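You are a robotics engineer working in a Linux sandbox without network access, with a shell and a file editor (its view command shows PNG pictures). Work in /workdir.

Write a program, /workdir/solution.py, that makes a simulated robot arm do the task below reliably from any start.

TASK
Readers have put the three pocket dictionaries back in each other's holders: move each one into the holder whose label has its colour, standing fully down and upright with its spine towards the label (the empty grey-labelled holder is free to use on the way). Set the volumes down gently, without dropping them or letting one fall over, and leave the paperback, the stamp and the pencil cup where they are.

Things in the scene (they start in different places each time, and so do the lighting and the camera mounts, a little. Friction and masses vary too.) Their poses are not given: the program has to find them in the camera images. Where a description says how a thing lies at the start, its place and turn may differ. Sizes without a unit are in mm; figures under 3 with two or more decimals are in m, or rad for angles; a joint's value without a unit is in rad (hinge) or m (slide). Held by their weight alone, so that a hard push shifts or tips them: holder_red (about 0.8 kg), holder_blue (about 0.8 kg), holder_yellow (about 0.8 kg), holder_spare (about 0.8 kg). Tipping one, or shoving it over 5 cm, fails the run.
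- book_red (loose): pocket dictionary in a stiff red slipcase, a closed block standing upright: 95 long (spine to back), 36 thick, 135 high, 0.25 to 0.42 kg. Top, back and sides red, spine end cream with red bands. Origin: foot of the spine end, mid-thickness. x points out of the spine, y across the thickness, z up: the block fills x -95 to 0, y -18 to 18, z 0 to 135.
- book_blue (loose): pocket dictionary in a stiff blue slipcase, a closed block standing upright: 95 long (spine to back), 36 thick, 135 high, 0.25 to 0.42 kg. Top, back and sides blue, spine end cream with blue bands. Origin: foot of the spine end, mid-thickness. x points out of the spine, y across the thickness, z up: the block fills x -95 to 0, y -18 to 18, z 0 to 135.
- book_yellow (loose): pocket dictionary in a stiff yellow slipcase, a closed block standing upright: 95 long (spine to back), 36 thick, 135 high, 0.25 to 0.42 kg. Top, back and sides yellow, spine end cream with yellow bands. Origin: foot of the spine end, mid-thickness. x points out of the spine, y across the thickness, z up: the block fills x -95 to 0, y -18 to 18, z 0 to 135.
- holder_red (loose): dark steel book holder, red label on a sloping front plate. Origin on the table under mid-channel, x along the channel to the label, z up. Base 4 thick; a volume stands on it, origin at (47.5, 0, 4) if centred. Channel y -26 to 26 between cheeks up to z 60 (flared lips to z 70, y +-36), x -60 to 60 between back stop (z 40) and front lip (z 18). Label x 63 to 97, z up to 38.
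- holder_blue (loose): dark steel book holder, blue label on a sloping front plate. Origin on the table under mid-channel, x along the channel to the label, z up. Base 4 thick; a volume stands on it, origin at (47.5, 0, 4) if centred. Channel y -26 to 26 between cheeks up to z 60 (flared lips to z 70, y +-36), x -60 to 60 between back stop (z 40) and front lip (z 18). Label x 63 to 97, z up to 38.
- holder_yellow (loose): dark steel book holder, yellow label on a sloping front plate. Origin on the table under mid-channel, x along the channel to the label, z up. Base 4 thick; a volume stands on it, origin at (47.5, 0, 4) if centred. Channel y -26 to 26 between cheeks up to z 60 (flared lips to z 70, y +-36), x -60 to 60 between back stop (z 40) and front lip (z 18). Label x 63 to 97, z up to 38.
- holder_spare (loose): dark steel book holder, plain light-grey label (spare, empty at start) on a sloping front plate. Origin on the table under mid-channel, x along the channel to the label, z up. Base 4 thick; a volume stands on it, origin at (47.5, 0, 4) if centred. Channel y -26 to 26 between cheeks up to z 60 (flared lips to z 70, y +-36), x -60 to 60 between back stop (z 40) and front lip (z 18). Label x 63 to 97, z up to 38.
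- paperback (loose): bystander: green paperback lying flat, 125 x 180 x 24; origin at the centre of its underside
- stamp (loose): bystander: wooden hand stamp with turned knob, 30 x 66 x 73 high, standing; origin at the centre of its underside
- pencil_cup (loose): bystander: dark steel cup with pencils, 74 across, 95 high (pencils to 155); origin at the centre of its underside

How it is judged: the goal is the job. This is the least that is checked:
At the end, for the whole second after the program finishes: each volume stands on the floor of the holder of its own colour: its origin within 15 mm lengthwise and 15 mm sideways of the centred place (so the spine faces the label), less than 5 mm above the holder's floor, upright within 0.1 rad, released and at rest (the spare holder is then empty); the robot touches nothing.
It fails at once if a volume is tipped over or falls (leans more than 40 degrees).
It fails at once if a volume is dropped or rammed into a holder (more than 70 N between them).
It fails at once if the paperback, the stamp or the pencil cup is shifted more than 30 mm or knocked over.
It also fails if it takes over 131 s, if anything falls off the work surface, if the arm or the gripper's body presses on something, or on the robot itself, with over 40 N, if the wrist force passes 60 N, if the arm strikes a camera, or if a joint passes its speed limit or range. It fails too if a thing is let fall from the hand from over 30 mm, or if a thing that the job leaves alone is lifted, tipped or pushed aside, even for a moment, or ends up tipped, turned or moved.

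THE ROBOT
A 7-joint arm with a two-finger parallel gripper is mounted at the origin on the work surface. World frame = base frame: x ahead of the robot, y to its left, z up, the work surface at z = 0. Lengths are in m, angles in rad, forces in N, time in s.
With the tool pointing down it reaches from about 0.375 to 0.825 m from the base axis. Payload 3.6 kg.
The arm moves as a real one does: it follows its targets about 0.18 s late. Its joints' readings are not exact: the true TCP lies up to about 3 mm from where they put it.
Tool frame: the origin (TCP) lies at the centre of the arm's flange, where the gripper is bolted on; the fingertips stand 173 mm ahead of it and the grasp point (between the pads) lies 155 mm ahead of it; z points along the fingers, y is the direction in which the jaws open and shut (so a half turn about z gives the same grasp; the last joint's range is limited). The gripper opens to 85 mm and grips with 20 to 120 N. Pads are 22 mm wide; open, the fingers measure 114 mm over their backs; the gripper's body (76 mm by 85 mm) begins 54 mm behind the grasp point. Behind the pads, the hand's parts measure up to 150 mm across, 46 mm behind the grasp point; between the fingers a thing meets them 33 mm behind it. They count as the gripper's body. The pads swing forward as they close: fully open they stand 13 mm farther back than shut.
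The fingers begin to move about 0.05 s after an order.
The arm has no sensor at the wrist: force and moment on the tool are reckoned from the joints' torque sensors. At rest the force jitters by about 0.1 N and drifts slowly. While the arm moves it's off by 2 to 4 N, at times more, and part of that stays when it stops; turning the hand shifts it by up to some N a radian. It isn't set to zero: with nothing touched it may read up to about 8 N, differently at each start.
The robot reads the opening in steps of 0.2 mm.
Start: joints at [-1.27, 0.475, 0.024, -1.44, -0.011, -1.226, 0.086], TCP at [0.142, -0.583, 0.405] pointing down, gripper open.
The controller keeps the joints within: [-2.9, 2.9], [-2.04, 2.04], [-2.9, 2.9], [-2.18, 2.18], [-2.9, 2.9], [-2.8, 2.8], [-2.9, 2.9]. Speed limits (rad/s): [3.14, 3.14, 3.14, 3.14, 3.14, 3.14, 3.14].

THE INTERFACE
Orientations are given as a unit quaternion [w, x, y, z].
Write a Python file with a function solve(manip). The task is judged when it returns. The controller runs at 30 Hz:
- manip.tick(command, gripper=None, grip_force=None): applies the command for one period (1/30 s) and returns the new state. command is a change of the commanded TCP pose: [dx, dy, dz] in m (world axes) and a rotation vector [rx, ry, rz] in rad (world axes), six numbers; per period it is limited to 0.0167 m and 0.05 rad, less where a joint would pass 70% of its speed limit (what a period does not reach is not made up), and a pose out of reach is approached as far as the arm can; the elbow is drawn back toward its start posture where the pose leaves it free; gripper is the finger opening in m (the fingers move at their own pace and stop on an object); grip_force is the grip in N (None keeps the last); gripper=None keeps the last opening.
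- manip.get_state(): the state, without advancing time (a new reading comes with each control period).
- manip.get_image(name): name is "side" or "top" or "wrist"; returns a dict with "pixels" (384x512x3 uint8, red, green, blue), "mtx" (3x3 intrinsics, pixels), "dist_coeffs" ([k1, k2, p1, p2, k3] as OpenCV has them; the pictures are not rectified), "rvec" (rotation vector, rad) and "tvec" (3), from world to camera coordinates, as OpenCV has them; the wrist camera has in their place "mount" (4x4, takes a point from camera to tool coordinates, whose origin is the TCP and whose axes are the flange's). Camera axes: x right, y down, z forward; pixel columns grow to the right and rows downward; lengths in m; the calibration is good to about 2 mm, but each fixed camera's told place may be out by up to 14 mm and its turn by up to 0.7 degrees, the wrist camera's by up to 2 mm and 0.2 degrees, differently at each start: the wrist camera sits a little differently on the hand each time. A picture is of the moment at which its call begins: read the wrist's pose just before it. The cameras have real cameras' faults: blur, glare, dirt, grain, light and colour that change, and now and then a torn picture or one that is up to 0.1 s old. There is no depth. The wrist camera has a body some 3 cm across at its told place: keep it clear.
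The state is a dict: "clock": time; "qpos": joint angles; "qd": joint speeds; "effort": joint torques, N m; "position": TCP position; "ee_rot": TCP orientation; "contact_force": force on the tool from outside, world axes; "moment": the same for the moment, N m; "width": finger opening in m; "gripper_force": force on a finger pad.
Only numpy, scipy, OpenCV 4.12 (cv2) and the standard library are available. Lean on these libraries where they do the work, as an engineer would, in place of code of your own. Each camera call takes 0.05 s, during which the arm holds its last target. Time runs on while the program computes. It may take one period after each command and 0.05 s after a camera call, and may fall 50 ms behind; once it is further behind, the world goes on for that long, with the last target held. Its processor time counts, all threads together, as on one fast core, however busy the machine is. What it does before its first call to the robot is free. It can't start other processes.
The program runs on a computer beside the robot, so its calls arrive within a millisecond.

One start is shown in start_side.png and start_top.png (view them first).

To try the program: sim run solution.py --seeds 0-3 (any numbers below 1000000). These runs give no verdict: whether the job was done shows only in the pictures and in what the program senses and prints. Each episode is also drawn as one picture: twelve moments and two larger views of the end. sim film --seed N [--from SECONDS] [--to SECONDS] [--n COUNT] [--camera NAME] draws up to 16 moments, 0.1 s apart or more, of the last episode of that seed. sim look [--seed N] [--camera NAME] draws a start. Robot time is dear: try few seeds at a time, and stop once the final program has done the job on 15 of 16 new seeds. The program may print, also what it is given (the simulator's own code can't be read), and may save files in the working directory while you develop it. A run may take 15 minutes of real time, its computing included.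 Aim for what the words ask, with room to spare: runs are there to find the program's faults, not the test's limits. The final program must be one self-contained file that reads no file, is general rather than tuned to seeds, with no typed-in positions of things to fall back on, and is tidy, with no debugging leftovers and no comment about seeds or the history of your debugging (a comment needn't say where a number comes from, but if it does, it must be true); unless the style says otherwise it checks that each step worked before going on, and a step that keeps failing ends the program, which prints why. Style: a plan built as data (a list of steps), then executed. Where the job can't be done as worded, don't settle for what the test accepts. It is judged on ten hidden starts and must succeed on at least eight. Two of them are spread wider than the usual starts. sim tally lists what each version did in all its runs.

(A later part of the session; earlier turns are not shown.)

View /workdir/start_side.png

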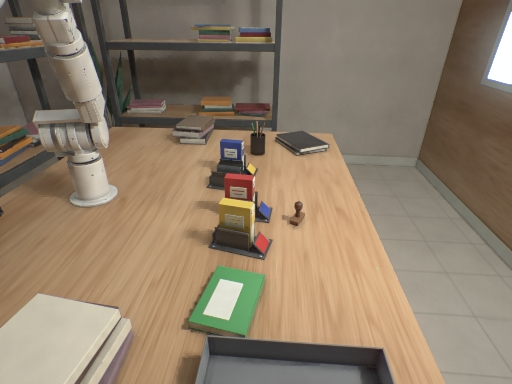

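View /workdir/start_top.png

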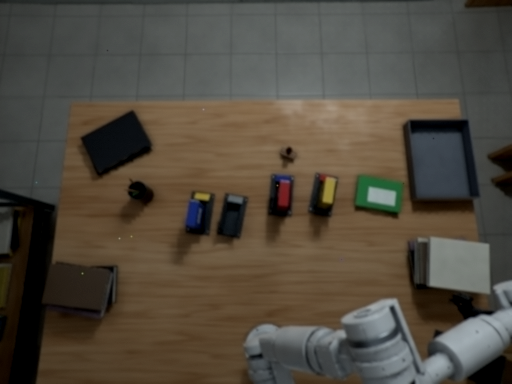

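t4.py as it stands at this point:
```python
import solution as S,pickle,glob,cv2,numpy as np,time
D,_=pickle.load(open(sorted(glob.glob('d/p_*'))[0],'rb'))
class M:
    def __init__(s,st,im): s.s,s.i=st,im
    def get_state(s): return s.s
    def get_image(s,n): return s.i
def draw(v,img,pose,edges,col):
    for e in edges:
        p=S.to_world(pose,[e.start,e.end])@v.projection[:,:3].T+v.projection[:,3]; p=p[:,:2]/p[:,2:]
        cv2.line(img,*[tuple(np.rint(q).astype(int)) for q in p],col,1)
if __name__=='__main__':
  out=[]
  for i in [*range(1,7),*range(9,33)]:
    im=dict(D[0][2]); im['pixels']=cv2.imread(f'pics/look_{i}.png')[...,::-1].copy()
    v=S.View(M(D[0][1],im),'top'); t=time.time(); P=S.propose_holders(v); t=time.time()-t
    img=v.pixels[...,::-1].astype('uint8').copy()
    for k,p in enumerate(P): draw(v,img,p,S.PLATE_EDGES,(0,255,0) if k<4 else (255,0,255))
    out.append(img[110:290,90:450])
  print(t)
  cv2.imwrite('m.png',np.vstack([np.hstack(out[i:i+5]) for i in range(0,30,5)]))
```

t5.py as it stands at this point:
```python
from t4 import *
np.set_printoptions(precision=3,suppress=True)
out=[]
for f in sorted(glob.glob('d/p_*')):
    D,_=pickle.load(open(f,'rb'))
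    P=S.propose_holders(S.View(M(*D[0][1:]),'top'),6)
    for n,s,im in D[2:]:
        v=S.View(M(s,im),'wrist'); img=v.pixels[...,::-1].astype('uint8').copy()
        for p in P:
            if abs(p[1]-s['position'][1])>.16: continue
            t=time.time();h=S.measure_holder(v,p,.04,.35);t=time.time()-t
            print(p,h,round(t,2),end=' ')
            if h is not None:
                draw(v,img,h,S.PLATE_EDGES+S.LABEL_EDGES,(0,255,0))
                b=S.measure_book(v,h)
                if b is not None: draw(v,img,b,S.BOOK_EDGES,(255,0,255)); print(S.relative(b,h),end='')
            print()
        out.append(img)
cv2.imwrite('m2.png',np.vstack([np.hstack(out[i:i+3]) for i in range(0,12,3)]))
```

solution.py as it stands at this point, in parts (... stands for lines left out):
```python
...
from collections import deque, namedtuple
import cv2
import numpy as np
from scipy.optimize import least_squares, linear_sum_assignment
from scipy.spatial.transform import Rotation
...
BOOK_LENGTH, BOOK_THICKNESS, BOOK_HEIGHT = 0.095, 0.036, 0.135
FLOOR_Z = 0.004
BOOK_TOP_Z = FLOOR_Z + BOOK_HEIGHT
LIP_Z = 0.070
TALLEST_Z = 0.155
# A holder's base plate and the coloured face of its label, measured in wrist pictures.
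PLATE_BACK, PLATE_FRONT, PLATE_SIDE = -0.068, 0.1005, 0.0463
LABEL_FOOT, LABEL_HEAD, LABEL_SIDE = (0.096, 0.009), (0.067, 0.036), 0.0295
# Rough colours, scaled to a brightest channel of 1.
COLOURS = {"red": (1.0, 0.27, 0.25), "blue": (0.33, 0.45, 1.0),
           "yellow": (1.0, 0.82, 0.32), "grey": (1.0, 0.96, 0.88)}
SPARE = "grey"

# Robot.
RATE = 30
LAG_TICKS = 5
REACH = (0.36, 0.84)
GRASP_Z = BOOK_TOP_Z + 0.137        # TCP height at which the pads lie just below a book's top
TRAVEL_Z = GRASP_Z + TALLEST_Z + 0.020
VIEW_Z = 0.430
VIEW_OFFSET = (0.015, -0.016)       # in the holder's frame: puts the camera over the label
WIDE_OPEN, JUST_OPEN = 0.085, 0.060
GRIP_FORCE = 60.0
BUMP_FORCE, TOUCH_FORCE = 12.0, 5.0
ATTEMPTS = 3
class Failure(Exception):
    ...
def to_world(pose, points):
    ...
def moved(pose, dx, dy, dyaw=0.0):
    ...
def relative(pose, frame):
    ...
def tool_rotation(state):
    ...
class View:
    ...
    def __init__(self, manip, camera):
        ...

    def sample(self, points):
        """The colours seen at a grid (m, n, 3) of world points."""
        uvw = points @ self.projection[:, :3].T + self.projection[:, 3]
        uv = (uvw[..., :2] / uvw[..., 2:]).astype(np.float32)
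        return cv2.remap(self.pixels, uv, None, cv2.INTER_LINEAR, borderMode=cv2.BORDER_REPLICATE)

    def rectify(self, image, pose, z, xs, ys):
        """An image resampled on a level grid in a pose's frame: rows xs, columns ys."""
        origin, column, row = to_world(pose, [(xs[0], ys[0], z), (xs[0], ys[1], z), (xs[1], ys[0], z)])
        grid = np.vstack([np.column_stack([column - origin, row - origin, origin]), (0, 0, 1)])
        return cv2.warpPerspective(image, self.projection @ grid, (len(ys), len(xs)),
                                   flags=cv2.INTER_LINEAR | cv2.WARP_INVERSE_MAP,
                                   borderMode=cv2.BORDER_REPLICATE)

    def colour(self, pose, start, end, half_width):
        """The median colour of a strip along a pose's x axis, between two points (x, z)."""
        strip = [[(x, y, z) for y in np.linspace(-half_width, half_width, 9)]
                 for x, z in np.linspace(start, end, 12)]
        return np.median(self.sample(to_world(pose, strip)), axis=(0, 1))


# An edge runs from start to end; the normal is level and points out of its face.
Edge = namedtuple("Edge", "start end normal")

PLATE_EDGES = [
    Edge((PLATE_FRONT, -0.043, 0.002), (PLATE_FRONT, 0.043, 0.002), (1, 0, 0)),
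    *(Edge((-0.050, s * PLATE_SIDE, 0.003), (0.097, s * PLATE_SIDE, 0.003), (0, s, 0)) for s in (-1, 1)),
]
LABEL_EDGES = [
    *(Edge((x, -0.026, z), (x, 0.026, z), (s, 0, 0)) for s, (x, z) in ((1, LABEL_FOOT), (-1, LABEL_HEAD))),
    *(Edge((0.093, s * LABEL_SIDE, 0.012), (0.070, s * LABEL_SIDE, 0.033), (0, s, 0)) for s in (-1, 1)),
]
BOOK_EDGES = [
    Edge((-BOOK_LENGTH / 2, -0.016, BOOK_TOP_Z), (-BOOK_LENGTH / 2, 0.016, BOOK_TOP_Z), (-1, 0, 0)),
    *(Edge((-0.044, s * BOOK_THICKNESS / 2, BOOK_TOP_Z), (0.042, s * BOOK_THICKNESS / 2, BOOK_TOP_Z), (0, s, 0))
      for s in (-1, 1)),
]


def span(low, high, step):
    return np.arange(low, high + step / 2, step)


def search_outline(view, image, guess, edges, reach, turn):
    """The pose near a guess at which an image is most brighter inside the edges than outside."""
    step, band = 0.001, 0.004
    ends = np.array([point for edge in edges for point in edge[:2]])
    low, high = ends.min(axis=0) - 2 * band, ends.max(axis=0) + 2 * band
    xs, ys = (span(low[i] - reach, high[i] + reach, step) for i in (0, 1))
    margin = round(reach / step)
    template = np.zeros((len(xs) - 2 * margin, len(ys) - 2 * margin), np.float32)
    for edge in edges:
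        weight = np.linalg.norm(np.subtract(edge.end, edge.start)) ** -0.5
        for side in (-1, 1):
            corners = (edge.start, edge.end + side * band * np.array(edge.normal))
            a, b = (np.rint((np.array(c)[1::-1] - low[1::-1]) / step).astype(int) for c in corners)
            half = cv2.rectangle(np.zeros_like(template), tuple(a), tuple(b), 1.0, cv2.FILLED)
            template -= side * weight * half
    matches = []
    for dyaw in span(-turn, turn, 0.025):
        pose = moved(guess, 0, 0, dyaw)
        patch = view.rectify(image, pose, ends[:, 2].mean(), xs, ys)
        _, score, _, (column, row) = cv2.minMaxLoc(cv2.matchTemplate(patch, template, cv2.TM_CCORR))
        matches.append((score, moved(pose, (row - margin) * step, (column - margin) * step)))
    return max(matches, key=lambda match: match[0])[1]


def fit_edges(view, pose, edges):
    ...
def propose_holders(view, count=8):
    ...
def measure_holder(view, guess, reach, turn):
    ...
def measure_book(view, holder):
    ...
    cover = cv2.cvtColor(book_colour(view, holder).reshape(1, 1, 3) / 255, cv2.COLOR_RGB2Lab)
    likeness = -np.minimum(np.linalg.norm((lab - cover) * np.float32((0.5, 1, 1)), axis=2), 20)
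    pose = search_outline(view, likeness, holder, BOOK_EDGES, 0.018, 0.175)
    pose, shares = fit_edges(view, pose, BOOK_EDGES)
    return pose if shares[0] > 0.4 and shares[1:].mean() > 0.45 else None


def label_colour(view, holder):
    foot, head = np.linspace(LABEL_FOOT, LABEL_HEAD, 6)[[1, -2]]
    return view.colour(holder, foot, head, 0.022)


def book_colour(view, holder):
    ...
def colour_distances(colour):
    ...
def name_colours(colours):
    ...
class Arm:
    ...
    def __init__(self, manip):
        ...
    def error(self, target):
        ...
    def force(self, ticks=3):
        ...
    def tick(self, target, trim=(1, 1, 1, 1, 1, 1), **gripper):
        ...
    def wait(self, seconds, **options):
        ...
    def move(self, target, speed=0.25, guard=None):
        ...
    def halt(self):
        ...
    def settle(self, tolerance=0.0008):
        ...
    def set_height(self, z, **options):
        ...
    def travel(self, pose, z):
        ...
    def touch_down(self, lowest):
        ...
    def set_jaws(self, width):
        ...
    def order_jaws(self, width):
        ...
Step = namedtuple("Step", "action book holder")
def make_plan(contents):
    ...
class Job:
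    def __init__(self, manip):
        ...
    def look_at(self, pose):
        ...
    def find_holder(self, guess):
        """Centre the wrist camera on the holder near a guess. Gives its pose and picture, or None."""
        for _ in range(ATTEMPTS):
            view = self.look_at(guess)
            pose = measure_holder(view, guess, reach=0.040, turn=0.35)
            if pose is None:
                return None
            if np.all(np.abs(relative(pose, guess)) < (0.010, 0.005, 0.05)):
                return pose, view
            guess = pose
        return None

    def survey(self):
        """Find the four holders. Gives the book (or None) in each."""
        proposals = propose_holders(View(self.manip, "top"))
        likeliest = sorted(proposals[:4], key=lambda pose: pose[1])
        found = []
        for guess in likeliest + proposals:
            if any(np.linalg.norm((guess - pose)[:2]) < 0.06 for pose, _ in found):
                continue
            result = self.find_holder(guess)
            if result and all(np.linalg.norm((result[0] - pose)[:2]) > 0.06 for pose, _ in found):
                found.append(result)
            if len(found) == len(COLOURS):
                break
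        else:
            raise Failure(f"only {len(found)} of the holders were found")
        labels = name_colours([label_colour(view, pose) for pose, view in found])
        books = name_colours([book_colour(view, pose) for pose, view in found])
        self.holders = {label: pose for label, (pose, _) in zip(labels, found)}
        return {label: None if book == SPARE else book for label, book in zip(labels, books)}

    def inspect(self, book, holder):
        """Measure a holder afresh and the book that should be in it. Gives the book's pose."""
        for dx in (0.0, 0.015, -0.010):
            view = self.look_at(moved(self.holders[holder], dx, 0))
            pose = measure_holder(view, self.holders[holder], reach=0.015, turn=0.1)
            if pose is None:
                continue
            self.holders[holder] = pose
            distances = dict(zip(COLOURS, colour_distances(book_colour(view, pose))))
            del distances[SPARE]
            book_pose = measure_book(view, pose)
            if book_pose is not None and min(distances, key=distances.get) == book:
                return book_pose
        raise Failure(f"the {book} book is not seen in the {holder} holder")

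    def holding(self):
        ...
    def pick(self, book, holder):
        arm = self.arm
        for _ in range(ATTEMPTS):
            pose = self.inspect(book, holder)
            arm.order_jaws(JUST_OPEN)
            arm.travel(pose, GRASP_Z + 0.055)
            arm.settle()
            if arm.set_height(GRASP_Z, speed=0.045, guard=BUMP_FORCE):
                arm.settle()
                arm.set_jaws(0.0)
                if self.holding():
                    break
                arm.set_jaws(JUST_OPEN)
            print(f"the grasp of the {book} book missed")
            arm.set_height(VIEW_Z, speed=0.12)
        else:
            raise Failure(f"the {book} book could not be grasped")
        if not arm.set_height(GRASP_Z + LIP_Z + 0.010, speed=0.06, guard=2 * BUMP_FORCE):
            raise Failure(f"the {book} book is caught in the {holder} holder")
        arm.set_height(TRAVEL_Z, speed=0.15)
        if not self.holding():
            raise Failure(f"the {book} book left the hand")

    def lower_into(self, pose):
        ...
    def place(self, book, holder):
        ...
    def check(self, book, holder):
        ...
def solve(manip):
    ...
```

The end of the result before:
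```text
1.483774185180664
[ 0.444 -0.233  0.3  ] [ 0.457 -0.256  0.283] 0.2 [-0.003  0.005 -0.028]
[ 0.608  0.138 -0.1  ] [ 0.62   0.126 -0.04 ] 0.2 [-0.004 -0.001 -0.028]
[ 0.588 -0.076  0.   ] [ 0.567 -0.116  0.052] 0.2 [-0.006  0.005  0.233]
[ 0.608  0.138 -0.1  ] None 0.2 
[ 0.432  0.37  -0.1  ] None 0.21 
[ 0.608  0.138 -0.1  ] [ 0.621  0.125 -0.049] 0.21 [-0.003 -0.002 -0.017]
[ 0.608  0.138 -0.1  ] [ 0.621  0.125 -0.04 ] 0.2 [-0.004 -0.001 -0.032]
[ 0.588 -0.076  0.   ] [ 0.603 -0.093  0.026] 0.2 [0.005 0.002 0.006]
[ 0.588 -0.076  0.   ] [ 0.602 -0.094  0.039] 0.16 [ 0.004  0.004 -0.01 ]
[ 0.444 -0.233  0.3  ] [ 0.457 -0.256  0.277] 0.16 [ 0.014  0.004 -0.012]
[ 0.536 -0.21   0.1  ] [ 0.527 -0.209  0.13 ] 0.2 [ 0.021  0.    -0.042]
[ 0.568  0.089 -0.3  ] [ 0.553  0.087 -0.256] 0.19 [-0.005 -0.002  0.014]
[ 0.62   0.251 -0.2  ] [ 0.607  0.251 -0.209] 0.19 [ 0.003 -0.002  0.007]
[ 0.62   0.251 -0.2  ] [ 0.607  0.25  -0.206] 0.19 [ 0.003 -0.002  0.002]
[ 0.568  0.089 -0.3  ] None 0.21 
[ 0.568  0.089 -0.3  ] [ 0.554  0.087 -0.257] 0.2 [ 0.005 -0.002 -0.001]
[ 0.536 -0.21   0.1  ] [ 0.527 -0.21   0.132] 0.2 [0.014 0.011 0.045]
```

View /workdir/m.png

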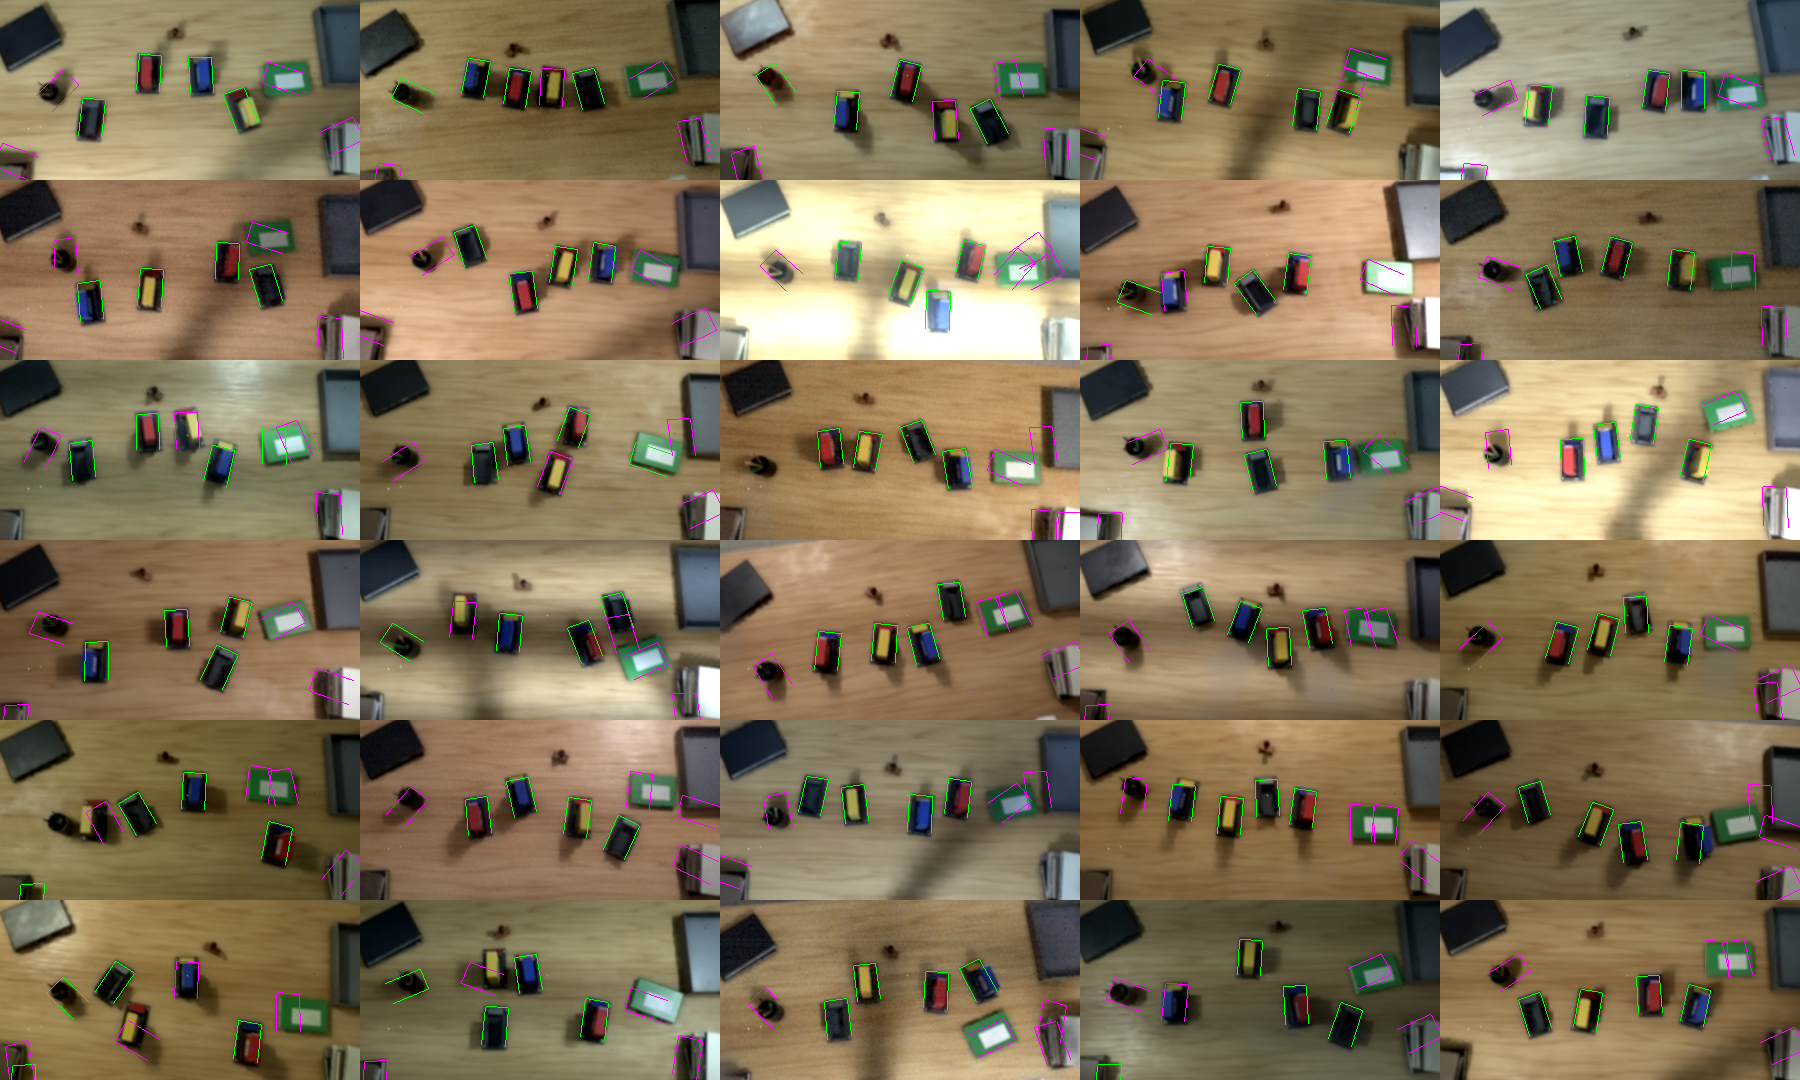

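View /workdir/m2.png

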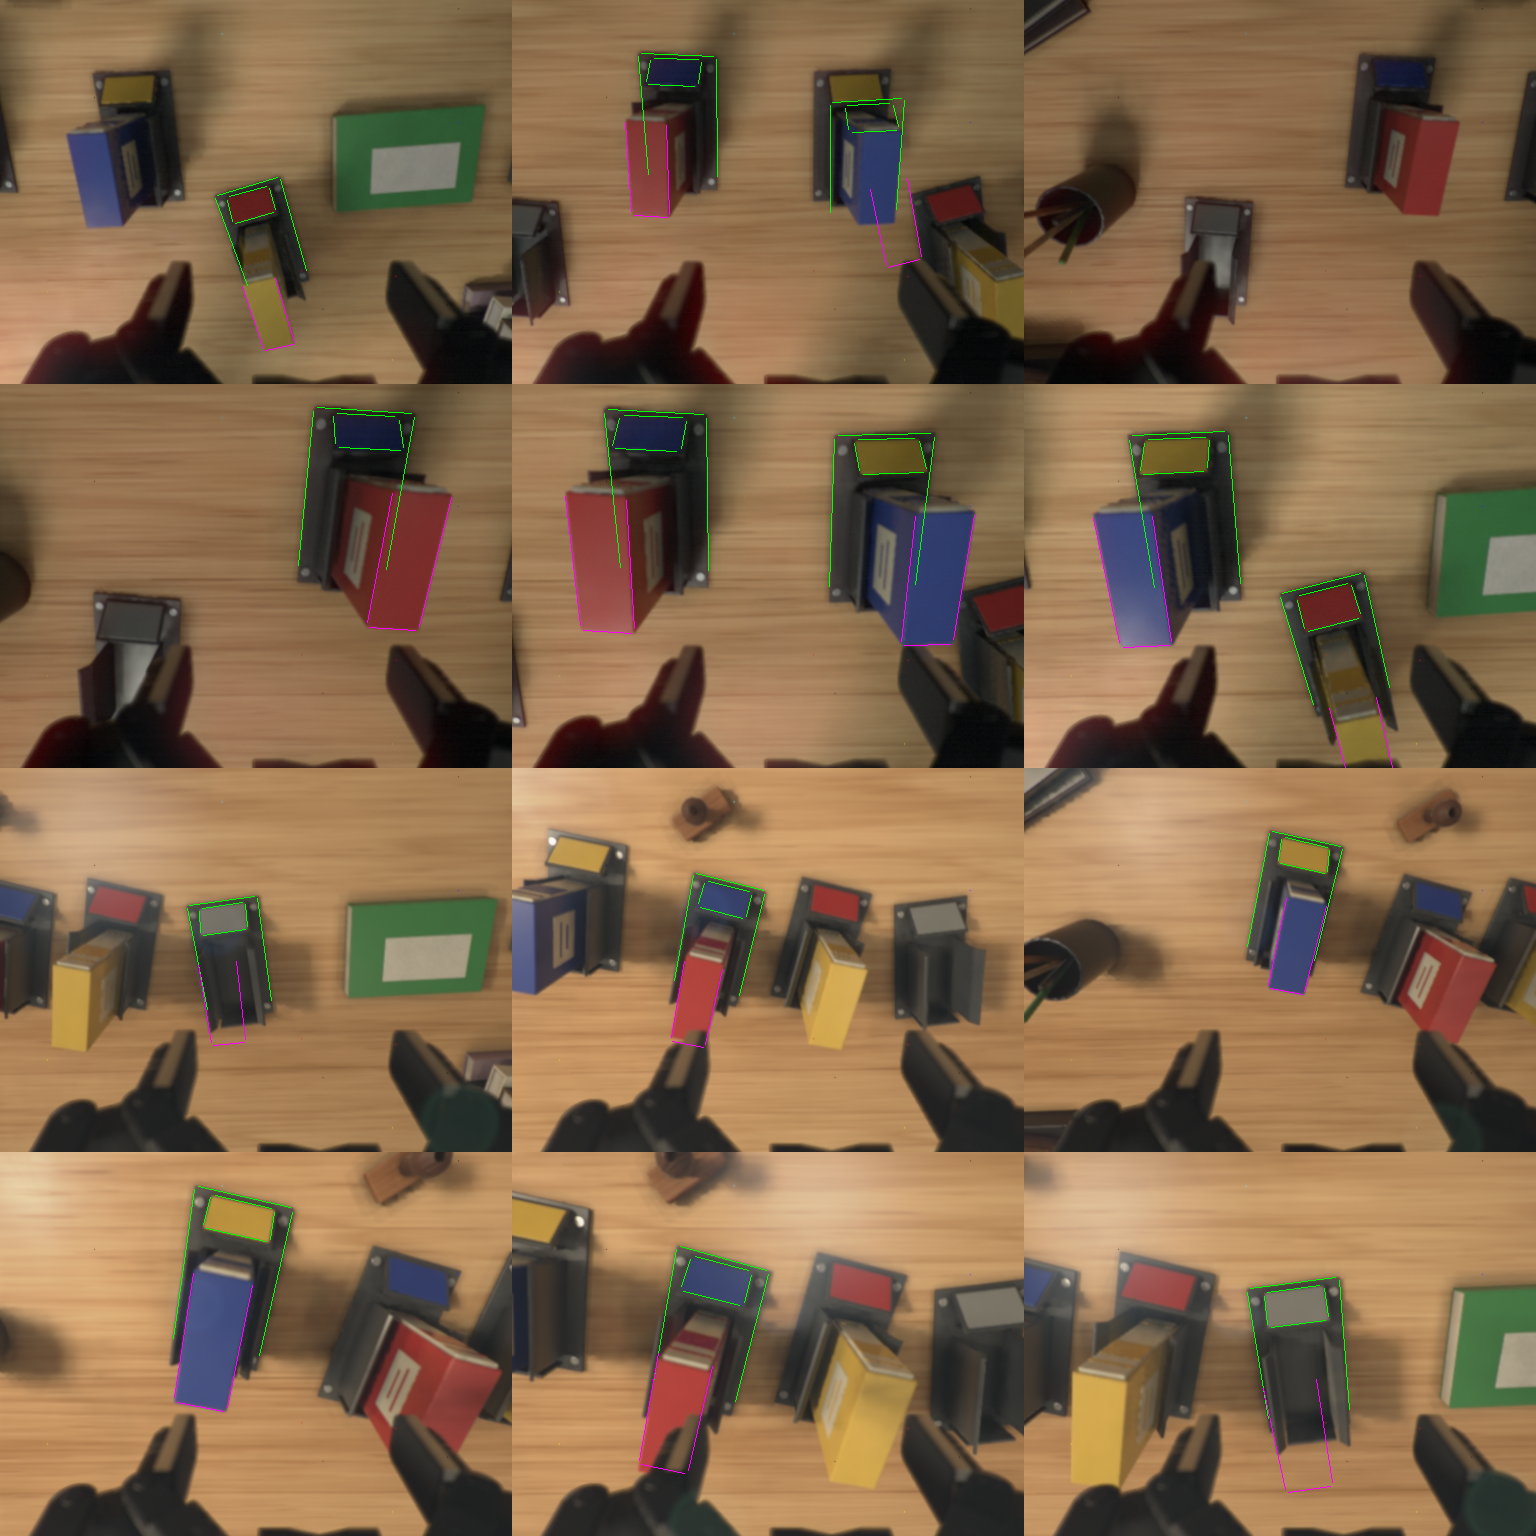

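```bash
cd /workdir; python3 - <<'E'
s=open('solution.py').read()
a=s.index('    def rectify(self'); b=s.index('    def colour(self')
s=s[:a]+s[b:]
a=s.index('def search_outline'); b=s.index('def label_colour')
s=s[:a]+'''def level_grid(xs, ys, z):
    return np.stack(np.broadcast_arrays(xs[:, None], ys, z), axis=-1)


def edge_points(edges, spacing):
    """Points along the edges, their normals and the number of the edge that each lies on."""
    runs = [np.linspace(e.start, e.end, round(np.linalg.norm(np.subtract(e.end, e.start)) / spacing))
            for e in edges]
    owner = np.repeat(np.arange(len(edges)), [len(run) for run in runs])
    return np.vstack(runs), np.array([e.normal for e in edges], float)[owner], owner


def contrast(view, pose, points, normals, shifts):
    """The relative change of colour across edge points, for each shift of the pose."""
    inner, outer = (view.sample(to_world(pose, points + side * normals) + shifts[:, None])
                    for side in (-0.002, 0.002))
    return np.linalg.norm(np.log((inner + 10) / (outer + 10)), axis=2)


def search_edges(view, guess, edges, reach, turn):
    """The pose on a grid around a guess at which all the edges show the most contrast."""
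    points, normals, owner = edge_points(edges, 0.008)
    shifts = level_grid(*[span(-reach, reach, 0.002)] * 2, 0.0).reshape(-1, 3)
    matches = []
    for dyaw in span(-turn, turn, 0.035):
        pose = moved(guess, 0, 0, dyaw)
        strength = np.tanh(contrast(view, pose, points, normals, shifts) / 0.5)
        score = sum(np.sqrt(strength[:, owner == i].mean(axis=1)) for i in range(len(edges)))
        matches.append((score.max(), pose + shifts[score.argmax()]))
    return max(matches, key=lambda match: match[0])[1]


def fit_edges(view, guess, edges, reach, turn):
    """The pose near a guess that fits the picture's edges, and the share of them that it fits."""
    pose = search_edges(view, guess, edges, reach, turn)
    points, normals, owner = edge_points(edges, 0.002)
    jacobian = np.column_stack([normals[:, :2], np.cross(points, normals)[:, 2]])
    offsets = span(-0.003, 0.003, 0.0002)
    for _ in range(3):
        profiles = view.sample(to_world(pose, points[:, None] + offsets[:, None] * normals[:, None]))
        profiles = cv2.GaussianBlur(profiles, (0, 0), sigmaX=2.5, sigmaY=0.8, borderType=cv2.BORDER_REPLICATE)
        found = offsets[np.linalg.norm(np.gradient(profiles, axis=1), axis=2).argmax(axis=1)]
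        fit = least_squares(lambda d: (jacobian @ d - found) * 1000, np.zeros(3), loss="cauchy", f_scale=0.7)
        pose = moved(pose, *fit.x)
    fits = (np.abs(fit.fun) < 1.3) & (contrast(view, pose, points, normals, np.zeros((1, 3)))[0] > 0.12)
    return pose, np.mean(np.bincount(owner, fits) / np.bincount(owner))


def propose_holders(view, count=8):
    """Rough poses of the things within reach that look like holders from above, best first."""
    step = 0.004
    xs, ys = span(0.2, 0.96, step), span(-0.72, 0.72, step)
    table, tops = (view.sample(level_grid(xs, ys, z)) for z in (0.02, BOOK_TOP_Z))
    wood = cv2.medianBlur(table.astype(np.uint8), 91)
    table, tops = (np.log((image + 8) / (wood + np.float32(8))) for image in (table, tops))
    not_wood = np.clip(np.maximum((-table.min(axis=2) - 0.25) / 0.45, (np.ptp(table, axis=2) - 0.15) / 0.2), 0, 1)
    r, g, b = cv2.split(tops)
    tints = np.dstack([r - np.maximum(g, b), b - np.maximum(r, g), 2 * (np.minimum(r, g) - b)])
    covers = np.clip(tints / 0.5, 0, 1) * (tops.max(axis=2, keepdims=True) > -0.4)

    def zone_mean(image, zone):
        return cv2.filter2D(image, -1, zone / zone.sum())

    dx, dy = np.meshgrid(*[span(-0.140, 0.140, step)] * 2, indexing="ij")
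    yaws = span(-1.2, 1.2, 0.1)
    scores = []
    for yaw in yaws:
        along, across = dx * np.cos(yaw) + dy * np.sin(yaw), np.abs(dy * np.cos(yaw) - dx * np.sin(yaw))
        outside = np.max([along - PLATE_FRONT, PLATE_BACK - along, across - PLATE_SIDE], axis=0)
        plate = outside < 0
        front, back, whole, ring = (zone_mean(not_wood, zone) for zone in (
            plate & (along > 0.045), plate & (along < -0.015), plate, ~plate & (outside < 0.02)))
        book = zone_mean(covers, (np.abs(along) < BOOK_LENGTH / 2) & (across < BOOK_THICKNESS / 2)).max(axis=2)
        scores.append(np.minimum(front, back) + whole - 1.5 * ring + book ** 2)
    score, yaw = np.max(scores, axis=0), yaws[np.argmax(scores, axis=0)]
    x, y = np.meshgrid(xs, ys, indexing="ij")
    score[(np.hypot(x, y) < REACH[0]) | (np.hypot(x, y) > REACH[1])] = -np.inf
    proposals = []
    for _ in range(count):
        best = np.unravel_index(score.argmax(), score.shape)
        proposals.append(np.array([x[best], y[best], yaw[best]]))
        score[np.hypot(x - x[best], y - y[best]) < 0.085] = -np.inf
    return proposals


'''+s[b:]
s=s.replace('PLATE_EDGES = [','HOLDER_EDGES = [').replace(']\nLABEL_EDGES = [\n','')
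a=s.index('        for _ in range(ATTEMPTS):\n            view = self.look_at(guess)'); b=s.index('    def survey')
s=s[:a]+'''        for _ in range(ATTEMPTS):
            view = self.look_at(guess)
            pose, share = fit_edges(view, guess, HOLDER_EDGES, reach=0.044, turn=0.42)
            if share < FAIR_FIT:
                return None
            if share > GOOD_FIT and np.all(np.abs(relative(pose, guess)) < (0.012, 0.006, 0.06)):
                return pose, view
            guess = pose
        return None

'''+s[b:]
s=s.replace('''            pose = measure_holder(view, self.holders[holder], reach=0.015, turn=0.1)
            if pose is None:
''','''            pose, share = fit_edges(view, self.holders[holder], HOLDER_EDGES, reach=0.014, turn=0.105)
            if share < GOOD_FIT:
''').replace('''            book_pose = measure_book(view, pose)
            if book_pose is not None and''','''            book_pose, share = fit_edges(view, pose, BOOK_EDGES, reach=0.014, turn=0.14)
            if share > GOOD_FIT and''').replace('SPARE = "grey"\n','SPARE = "grey"\nFAIR_FIT, GOOD_FIT = 0.45, 0.65     # shares of a model\'s edges that a picture must show\n')
open('solution.py','w').write(s)
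E
sed -i 's/S.PLATE_EDGES+S.LABEL_EDGES/S.HOLDER_EDGES/; s/h=S.measure_holder(v,p,.04,.35)/h,q=S.fit_edges(v,p,S.HOLDER_EDGES,.044,.42)/; s/round(t,2)/round(t,2),"Q",round(q,2)/; s/if h is not None/if q>.45/; s/b=S.measure_book(v,h)/b,q=S.fit_edges(v,h,S.BOOK_EDGES,.014,.14);print("QB",round(q,2),end="")/; s/if b is not None/if q>.6/' t5.py; sed -i 's/S.PLATE_EDGES/S.HOLDER_EDGES[:3]/' t4.py; python3 t4.py; python3 t5.py
```

View /workdir/m.png

```text
2.6211700439453125
[ 0.444 -0.232  0.3  ] [ 0.457 -0.256  0.283] 0.4 Q 0.91 QB 0.94[-0.003  0.005 -0.029]
[ 0.548 -0.388 -1.2  ] [ 0.589 -0.41  -1.539] 0.37 Q 0.35 
[ 0.588 -0.076  0.   ] [ 0.602 -0.092  0.027] 0.36 Q 0.88 QB 0.98[0.005 0.002 0.007]
[ 0.608  0.136 -0.1  ] [ 0.62   0.126 -0.039] 0.34 Q 0.7 QB 0.97[-0.004 -0.001 -0.028]
[ 0.608  0.136 -0.1  ] [ 0.621  0.127 -0.049] 0.33 Q 0.71 QB 0.99[-0.003 -0.003 -0.014]
[ 0.432  0.368 -0.1  ] [ 0.436  0.356 -0.081] 0.36 Q 0.6 QB 0.6[ 0.016 -0.012 -0.219]
[ 0.608  0.136 -0.1  ] [ 0.621  0.125 -0.051] 0.36 Q 0.84 QB 0.98[-0.002 -0.002 -0.015]
[ 0.588 -0.076  0.   ] [ 0.603 -0.093  0.026] 0.36 Q 0.85 QB 0.98[0.005 0.002 0.006]
[ 0.608  0.136 -0.1  ] [ 0.621  0.124 -0.04 ] 0.41 Q 0.79 QB 1.0[-0.004 -0.001 -0.033]
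[ 0.588 -0.076  0.   ] [ 0.602 -0.094  0.039] 0.41 Q 0.78 QB 0.99[ 0.004  0.004 -0.009]
[ 0.444 -0.232  0.3  ] [ 0.457 -0.256  0.277] 0.4 Q 0.97 QB 0.4
[ 0.568  0.088 -0.3  ] [ 0.553  0.087 -0.256] 0.41 Q 0.8 QB 0.65[-0.001 -0.002  0.012]
[ 0.556 -0.056 -0.2  ] [ 0.549 -0.05  -0.241] 0.41 Q 0.89 QB 0.91[-0.004 -0.005  0.027]
[ 0.624  0.252 -0.2  ] [ 0.607  0.251 -0.209] 0.42 Q 0.9 QB 0.92[ 0.003 -0.002  0.007]
[ 0.624  0.252 -0.2  ] [ 0.607  0.25  -0.206] 0.42 Q 0.97 QB 0.98[ 0.003 -0.002  0.001]
[ 0.568  0.088 -0.3  ] [ 0.554  0.088 -0.272] 0.41 Q 0.85 QB 0.49
[ 0.568  0.088 -0.3  ] [ 0.554  0.086 -0.257] 0.4 Q 0.93 QB 0.53
[ 0.556 -0.056 -0.2  ] [ 0.549 -0.051 -0.247] 0.4 Q 0.88 QB 0.86[-0.004 -0.005  0.027]
[ 0.556 -0.056 -0.2  ] [ 0.549 -0.052 -0.234] 0.4 Q 0.86 QB 0.83[-0.005 -0.004  0.026]
```

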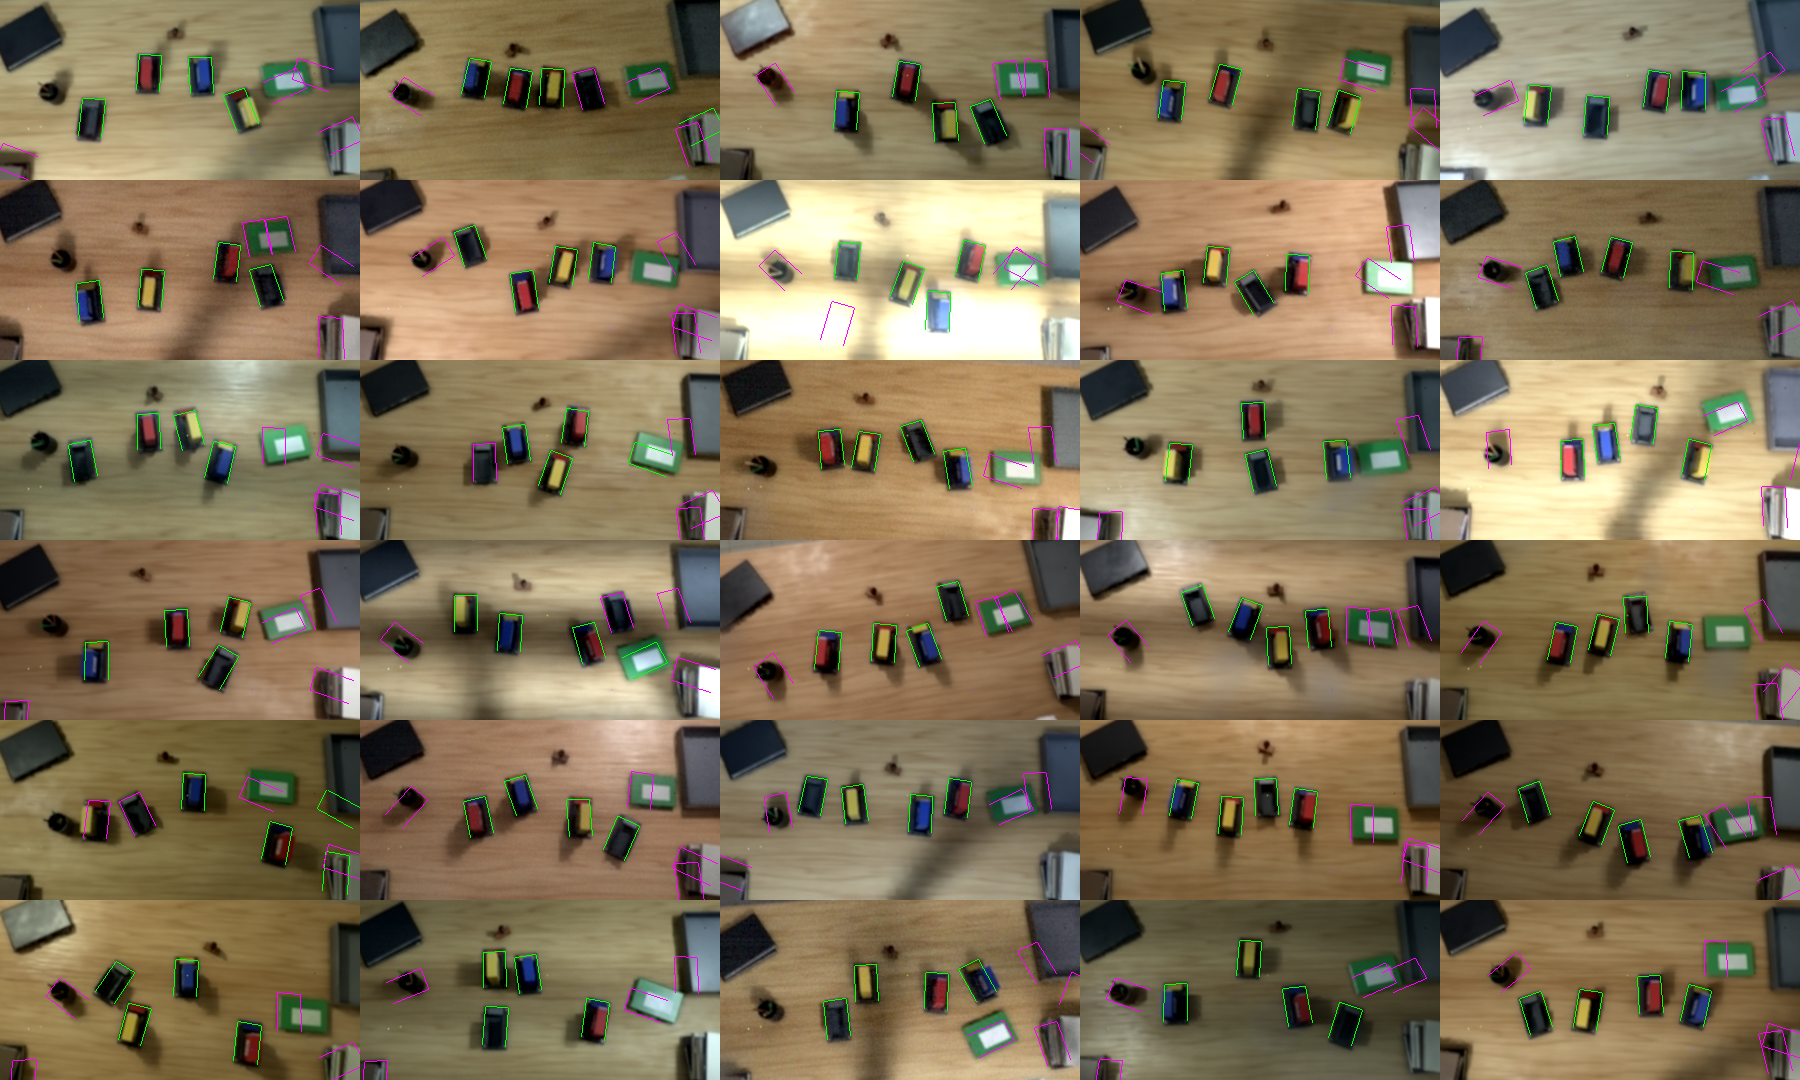

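```bash
cd /workdir; sed -i 's/b - np.maximum(r, g), 2/b - r - 0.8, 2/; s|return cv2.filter2D(image, -1, zone / zone.sum())|return cv2.filter2D(image, -1, np.float32(zone / zone.sum()))|; s/    step = 0.004$/    step = 0.005/; s/astype(np.uint8), 91)/astype(np.uint8), 75)/' solution.py; python3 t4.py; cp m.png m2.png
cat > rec.txt <<'E'


_solve, _fit = solve, fit_edges
REC = {'ticks': [], 'fits': [], 'top': None}
def fit_edges(view, guess, edges, reach, turn):
    r = _fit(view, guess, edges, reach, turn)
    REC['fits'].append((view.pixels.astype('uint8'), view.projection, guess, edges is BOOK_EDGES, r, len(REC['ticks'])))
    print('  fit', 'book' if edges is BOOK_EDGES else 'hold', round(REC['ticks'][-1][0]['clock'],1), r[0].round(4), round(r[1], 2))
    return r
_prop = propose_holders
def propose_holders(v):
    r=_prop(v); REC['top']=(v.pixels.astype('uint8'), v.projection, r); return r
_tick = Arm.tick
def _t(self, *a, **k):
    _tick(self, *a, **k); REC['ticks'].append((self.state, self.target.copy(), self.error(self.history[0])))
Arm.tick = _t
def solve(manip):
    import pickle, time
    try: _solve(manip)
    finally: pickle.dump(REC, open('d/r_%d.pkl' % time.time(), 'wb'))
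E
cat solution.py rec.txt > dev.py; sim run dev.py --seeds 2
```

View /workdir/m2.png

```text
1.7426064014434814
seed 2: ran (7.1 s, 0.95 s of it while the program computed)
  peaks (forces smoothed over 0.04 s; joint_speed as a share of its limit): {'wrist_N': 0.97, 'joint_speed': 0.19}
  printed:
    stopped: the arm does not reach [ 0.567 -0.074  0.43  -0.2  ]
seed 2 drawn, picture: /workdir/pics/film_4_2.png
1 run
```

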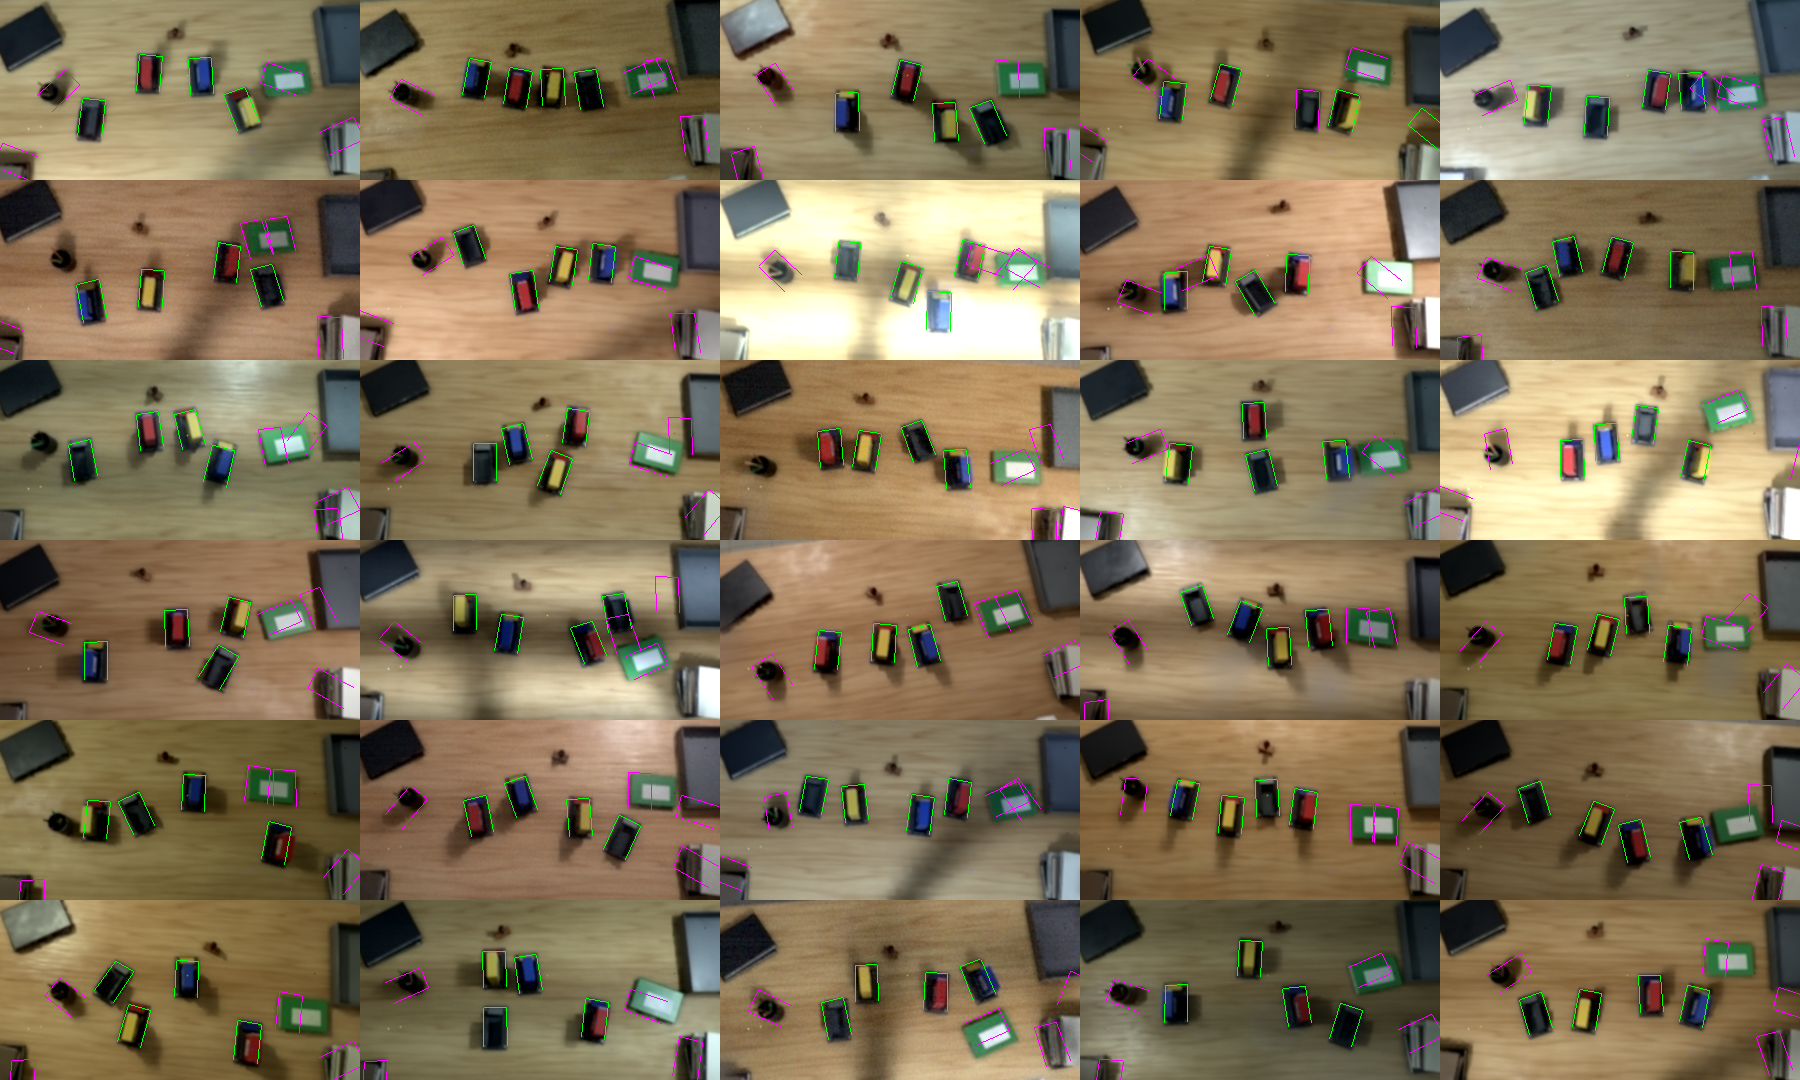

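```bash
cd /workdir; cat > lg.py <<'E'
import pickle,glob,sys,numpy as np
np.set_printoptions(precision=4,suppress=True,linewidth=200)
R=pickle.load(open(sorted(glob.glob('d/r_*'))[int(sys.argv[1])],'rb'))
a,b,k=float(sys.argv[2]),float(sys.argv[3]),int(sys.argv[4])
for s,t,e in R['ticks'][::k]:
    if a<=s['clock']<=b: print('%.2f'%s['clock'],t,(e*1000).round(1),s['contact_force'].round(1),round(s['width']*1000,1),round(s['gripper_force']))
print(np.array([p for p in R['top'][2]]))
E
python3 lg.py -1 0 10 4
```

```text
1.13 [ 0.1435 -0.5829  0.4043 -1.3293] [-0.   0.  -0.1  0.2  4.8  0. ] [-0.  -0.2 -1.9] 85.4 0
1.27 [ 0.1461 -0.5798  0.4044 -1.3224] [ 0.  -0.  -0.1  0.2  4.8  0. ] [ 0.2  0.3 -2.3] 85.1 0
1.40 [ 0.1538 -0.5705  0.4049 -1.3017] [ 1.4  0.5 -1.9  3.7  2.4  1.9] [-0.2 -0.2 -1.9] 85.1 0
1.53 [ 0.1665 -0.5552  0.4057 -1.2678] [ 1.5 -0.1 -1.3  2.1 -0.4  3.2] [ 0.2 -1.4 -1.9] 85.1 0
1.67 [ 0.1839 -0.5343  0.4067 -1.2215] [ 1.2 -0.2 -0.9  1.2 -1.8  2.7] [-2.3 -1.8 -2.3] 85.1 0
1.80 [ 0.2054 -0.5083  0.408  -1.1639] [ 0.5 -0.2 -0.8  0.7 -2.   1.9] [-0.8 -2.6 -1.8] 85.1 0
1.93 [ 0.2307 -0.478   0.4096 -1.0966] [ 0.4  0.3 -0.9  0.9 -1.8  1.9] [-0.8  0.1 -3.2] 85.1 0
2.07 [ 0.259  -0.4439  0.4113 -1.021 ] [ 0.5  0.8 -1.   1.2 -1.5  2.4] [ 0.  -1.4 -2.6] 85.1 0
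2.20 [ 0.2896 -0.407   0.4132 -0.9391] [ 0.6  1.3 -1.1  1.4 -1.2  3.4] [-1.6 -1.3 -2.6] 85.1 0
2.33 [ 0.3219 -0.3681  0.4151 -0.853 ] [ 0.8  1.8 -1.1  1.6 -0.9  4.7] [ 0.6 -1.4 -2.6] 85.1 0
2.47 [ 0.355  -0.3283  0.4171 -0.7647] [ 1.   2.2 -1.2  1.8 -0.6  6.1] [ 0.5 -0.4 -3.1] 85.1 0
2.60 [ 0.3881 -0.2885  0.4191 -0.6763] [ 1.2  2.7 -1.2  2.3  0.   7.3] [ 0.2 -1.6 -0.8] 85.1 0
2.73 [ 0.4204 -0.2496  0.4211 -0.5902] [ 1.   2.8 -1.2  3.4  1.8  7.6] [ 1.6  0.3 -3.5] 85.1 0
2.87 [ 0.451  -0.2127  0.423  -0.5083] [ 2.1  0.5 -0.1  1.9 -1.7  4.9] [-0.4  0.7 -3.1] 85.1 0
3.00 [ 0.4793 -0.1786  0.4247 -0.4328] [ 3.  -1.3 -1.7  3.2 -2.   2. ] [-1.3 -0.9  0. ] 85.1 0
3.13 [ 0.5046 -0.1482  0.4262 -0.3654] [ 3.8 -1.4 -1.9  3.8 -1.5  2.2] [ 0.1  1.  -1.1] 85.1 0
3.27 [ 0.5261 -0.1223  0.4275 -0.3078] [ 4.2 -1.6 -2.   4.1 -0.5  2. ] [ 0.5 -0.6 -0.8] 85.1 0
3.40 [ 0.5435 -0.1014  0.4286 -0.2615] [ 4.2 -1.9 -2.1  4.2  2.4  1.7] [ 0.9  1.6 -2.6] 85.1 0
3.53 [ 0.5562 -0.0861  0.4294 -0.2276] [ 4.4 -2.4 -2.1  3.9  2.5  1.3] [-0.6  0.2 -2.2] 85.1 0
3.67 [ 0.5639 -0.0768  0.4298 -0.207 ] [ 4.  -1.8 -1.9  3.5  1.8  2.3] [-0.2 -0.5 -2.3] 85.1 0
3.80 [ 0.5665 -0.0737  0.43   -0.2   ] [ 3.1 -1.2 -1.   2.   0.5  2. ] [-0.2  1.2 -0.2] 85.1 0
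3.93 [ 0.5665 -0.0737  0.43   -0.2   ] [ 2.2  0.5 -0.4  2.8 -0.8  3.1] [-0.2  0.7 -1.1] 85.1 0
4.07 [ 0.5665 -0.0737  0.43   -0.2   ] [ 0.7  1.8 -0.1  4.1 -1.5  3.8] [ 1.6  0.3 -1.3] 85.1 0
4.20 [ 0.5665 -0.0737  0.43   -0.2   ] [ 0.2  3.8  0.1  2.5 -1.7  6.8] [-1.1  0.4 -0.1] 85.1 0
4.33 [ 0.5665 -0.0737  0.43   -0.2   ] [-0.   4.   0.2  1.  -1.5  6.8] [ 2.3  0.1 -1.2] 85.1 0
4.47 [ 0.5665 -0.0737  0.43   -0.2   ] [-0.5  0.3  0.1 -0.5 -1.3  0.4] [ 1.4  1.6 -1.2] 85.1 0
4.60 [ 0.5665 -0.0737  0.43   -0.2   ] [-0.7 -2.4  0.1 -0.9 -1.3 -4.5] [ 0.8  0.9 -0.6] 85.1 0
4.73 [ 0.5665 -0.0737  0.43   -0.2   ] [-0.8 -4.3  0.1 -1.  -0.8 -7.8] [ 1.7  0.4 -1.1] 85.1 0
4.87 [ 0.5665 -0.0737  0.43   -0.2   ] [ -1.1  -5.5   0.   -1.7   0.1 -10.2] [ 1.8 -0.  -1.8] 85.1 0
5.00 [ 0.5665 -0.0737  0.43   -0.2   ] [-0.8 -3.2  0.1 -1.5  0.9 -6.2] [ 0.5  2.  -3.4] 85.1 0
5.13 [ 0.5665 -0.0737  0.43   -0.2   ] [-0.2  0.4  0.  -0.5  0.6  0.6] [-0.1  0.2 -2.1] 85.1 0
5.27 [ 0.5665 -0.0737  0.43   -0.2   ] [ 0.3  3.2  0.  -0.   0.5  5.6] [-0.4 -0.1 -2. ] 85.1 0
5.40 [ 0.5665 -0.0737  0.43   -0.2   ] [ 0.7  4.9 -0.   0.9  0.4  8.9] [-1.6  0.8 -0.9] 85.1 0
5.53 [ 0.5665 -0.0737  0.43   -0.2   ] [ 0.4  2.8 -0.   0.8  0.5  5.3] [-1.5  0.8 -2. ] 85.1 0
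5.67 [ 0.5665 -0.0737  0.43   -0.2   ] [-0.4 -1.9  0.  -0.4  0.8 -3.4] [ 0.2  0.  -1.6] 85.1 0
5.80 [ 0.5665 -0.0737  0.43   -0.2   ] [-0.8 -5.5  0.  -0.8  0.9 -9.7] [-0.4  1.4 -0.5] 85.1 0
[[ 0.62   0.25  -0.2  ]
 [ 0.565  0.085 -0.3  ]
 [ 0.555 -0.055 -0.2  ]
 [ 0.58   0.49   1.1  ]
 [ 0.535 -0.21   0.1  ]
 [ 0.2    0.575  0.   ]
 [ 0.31  -0.6    0.   ]
 [ 0.56  -0.4   -0.1  ]]
```

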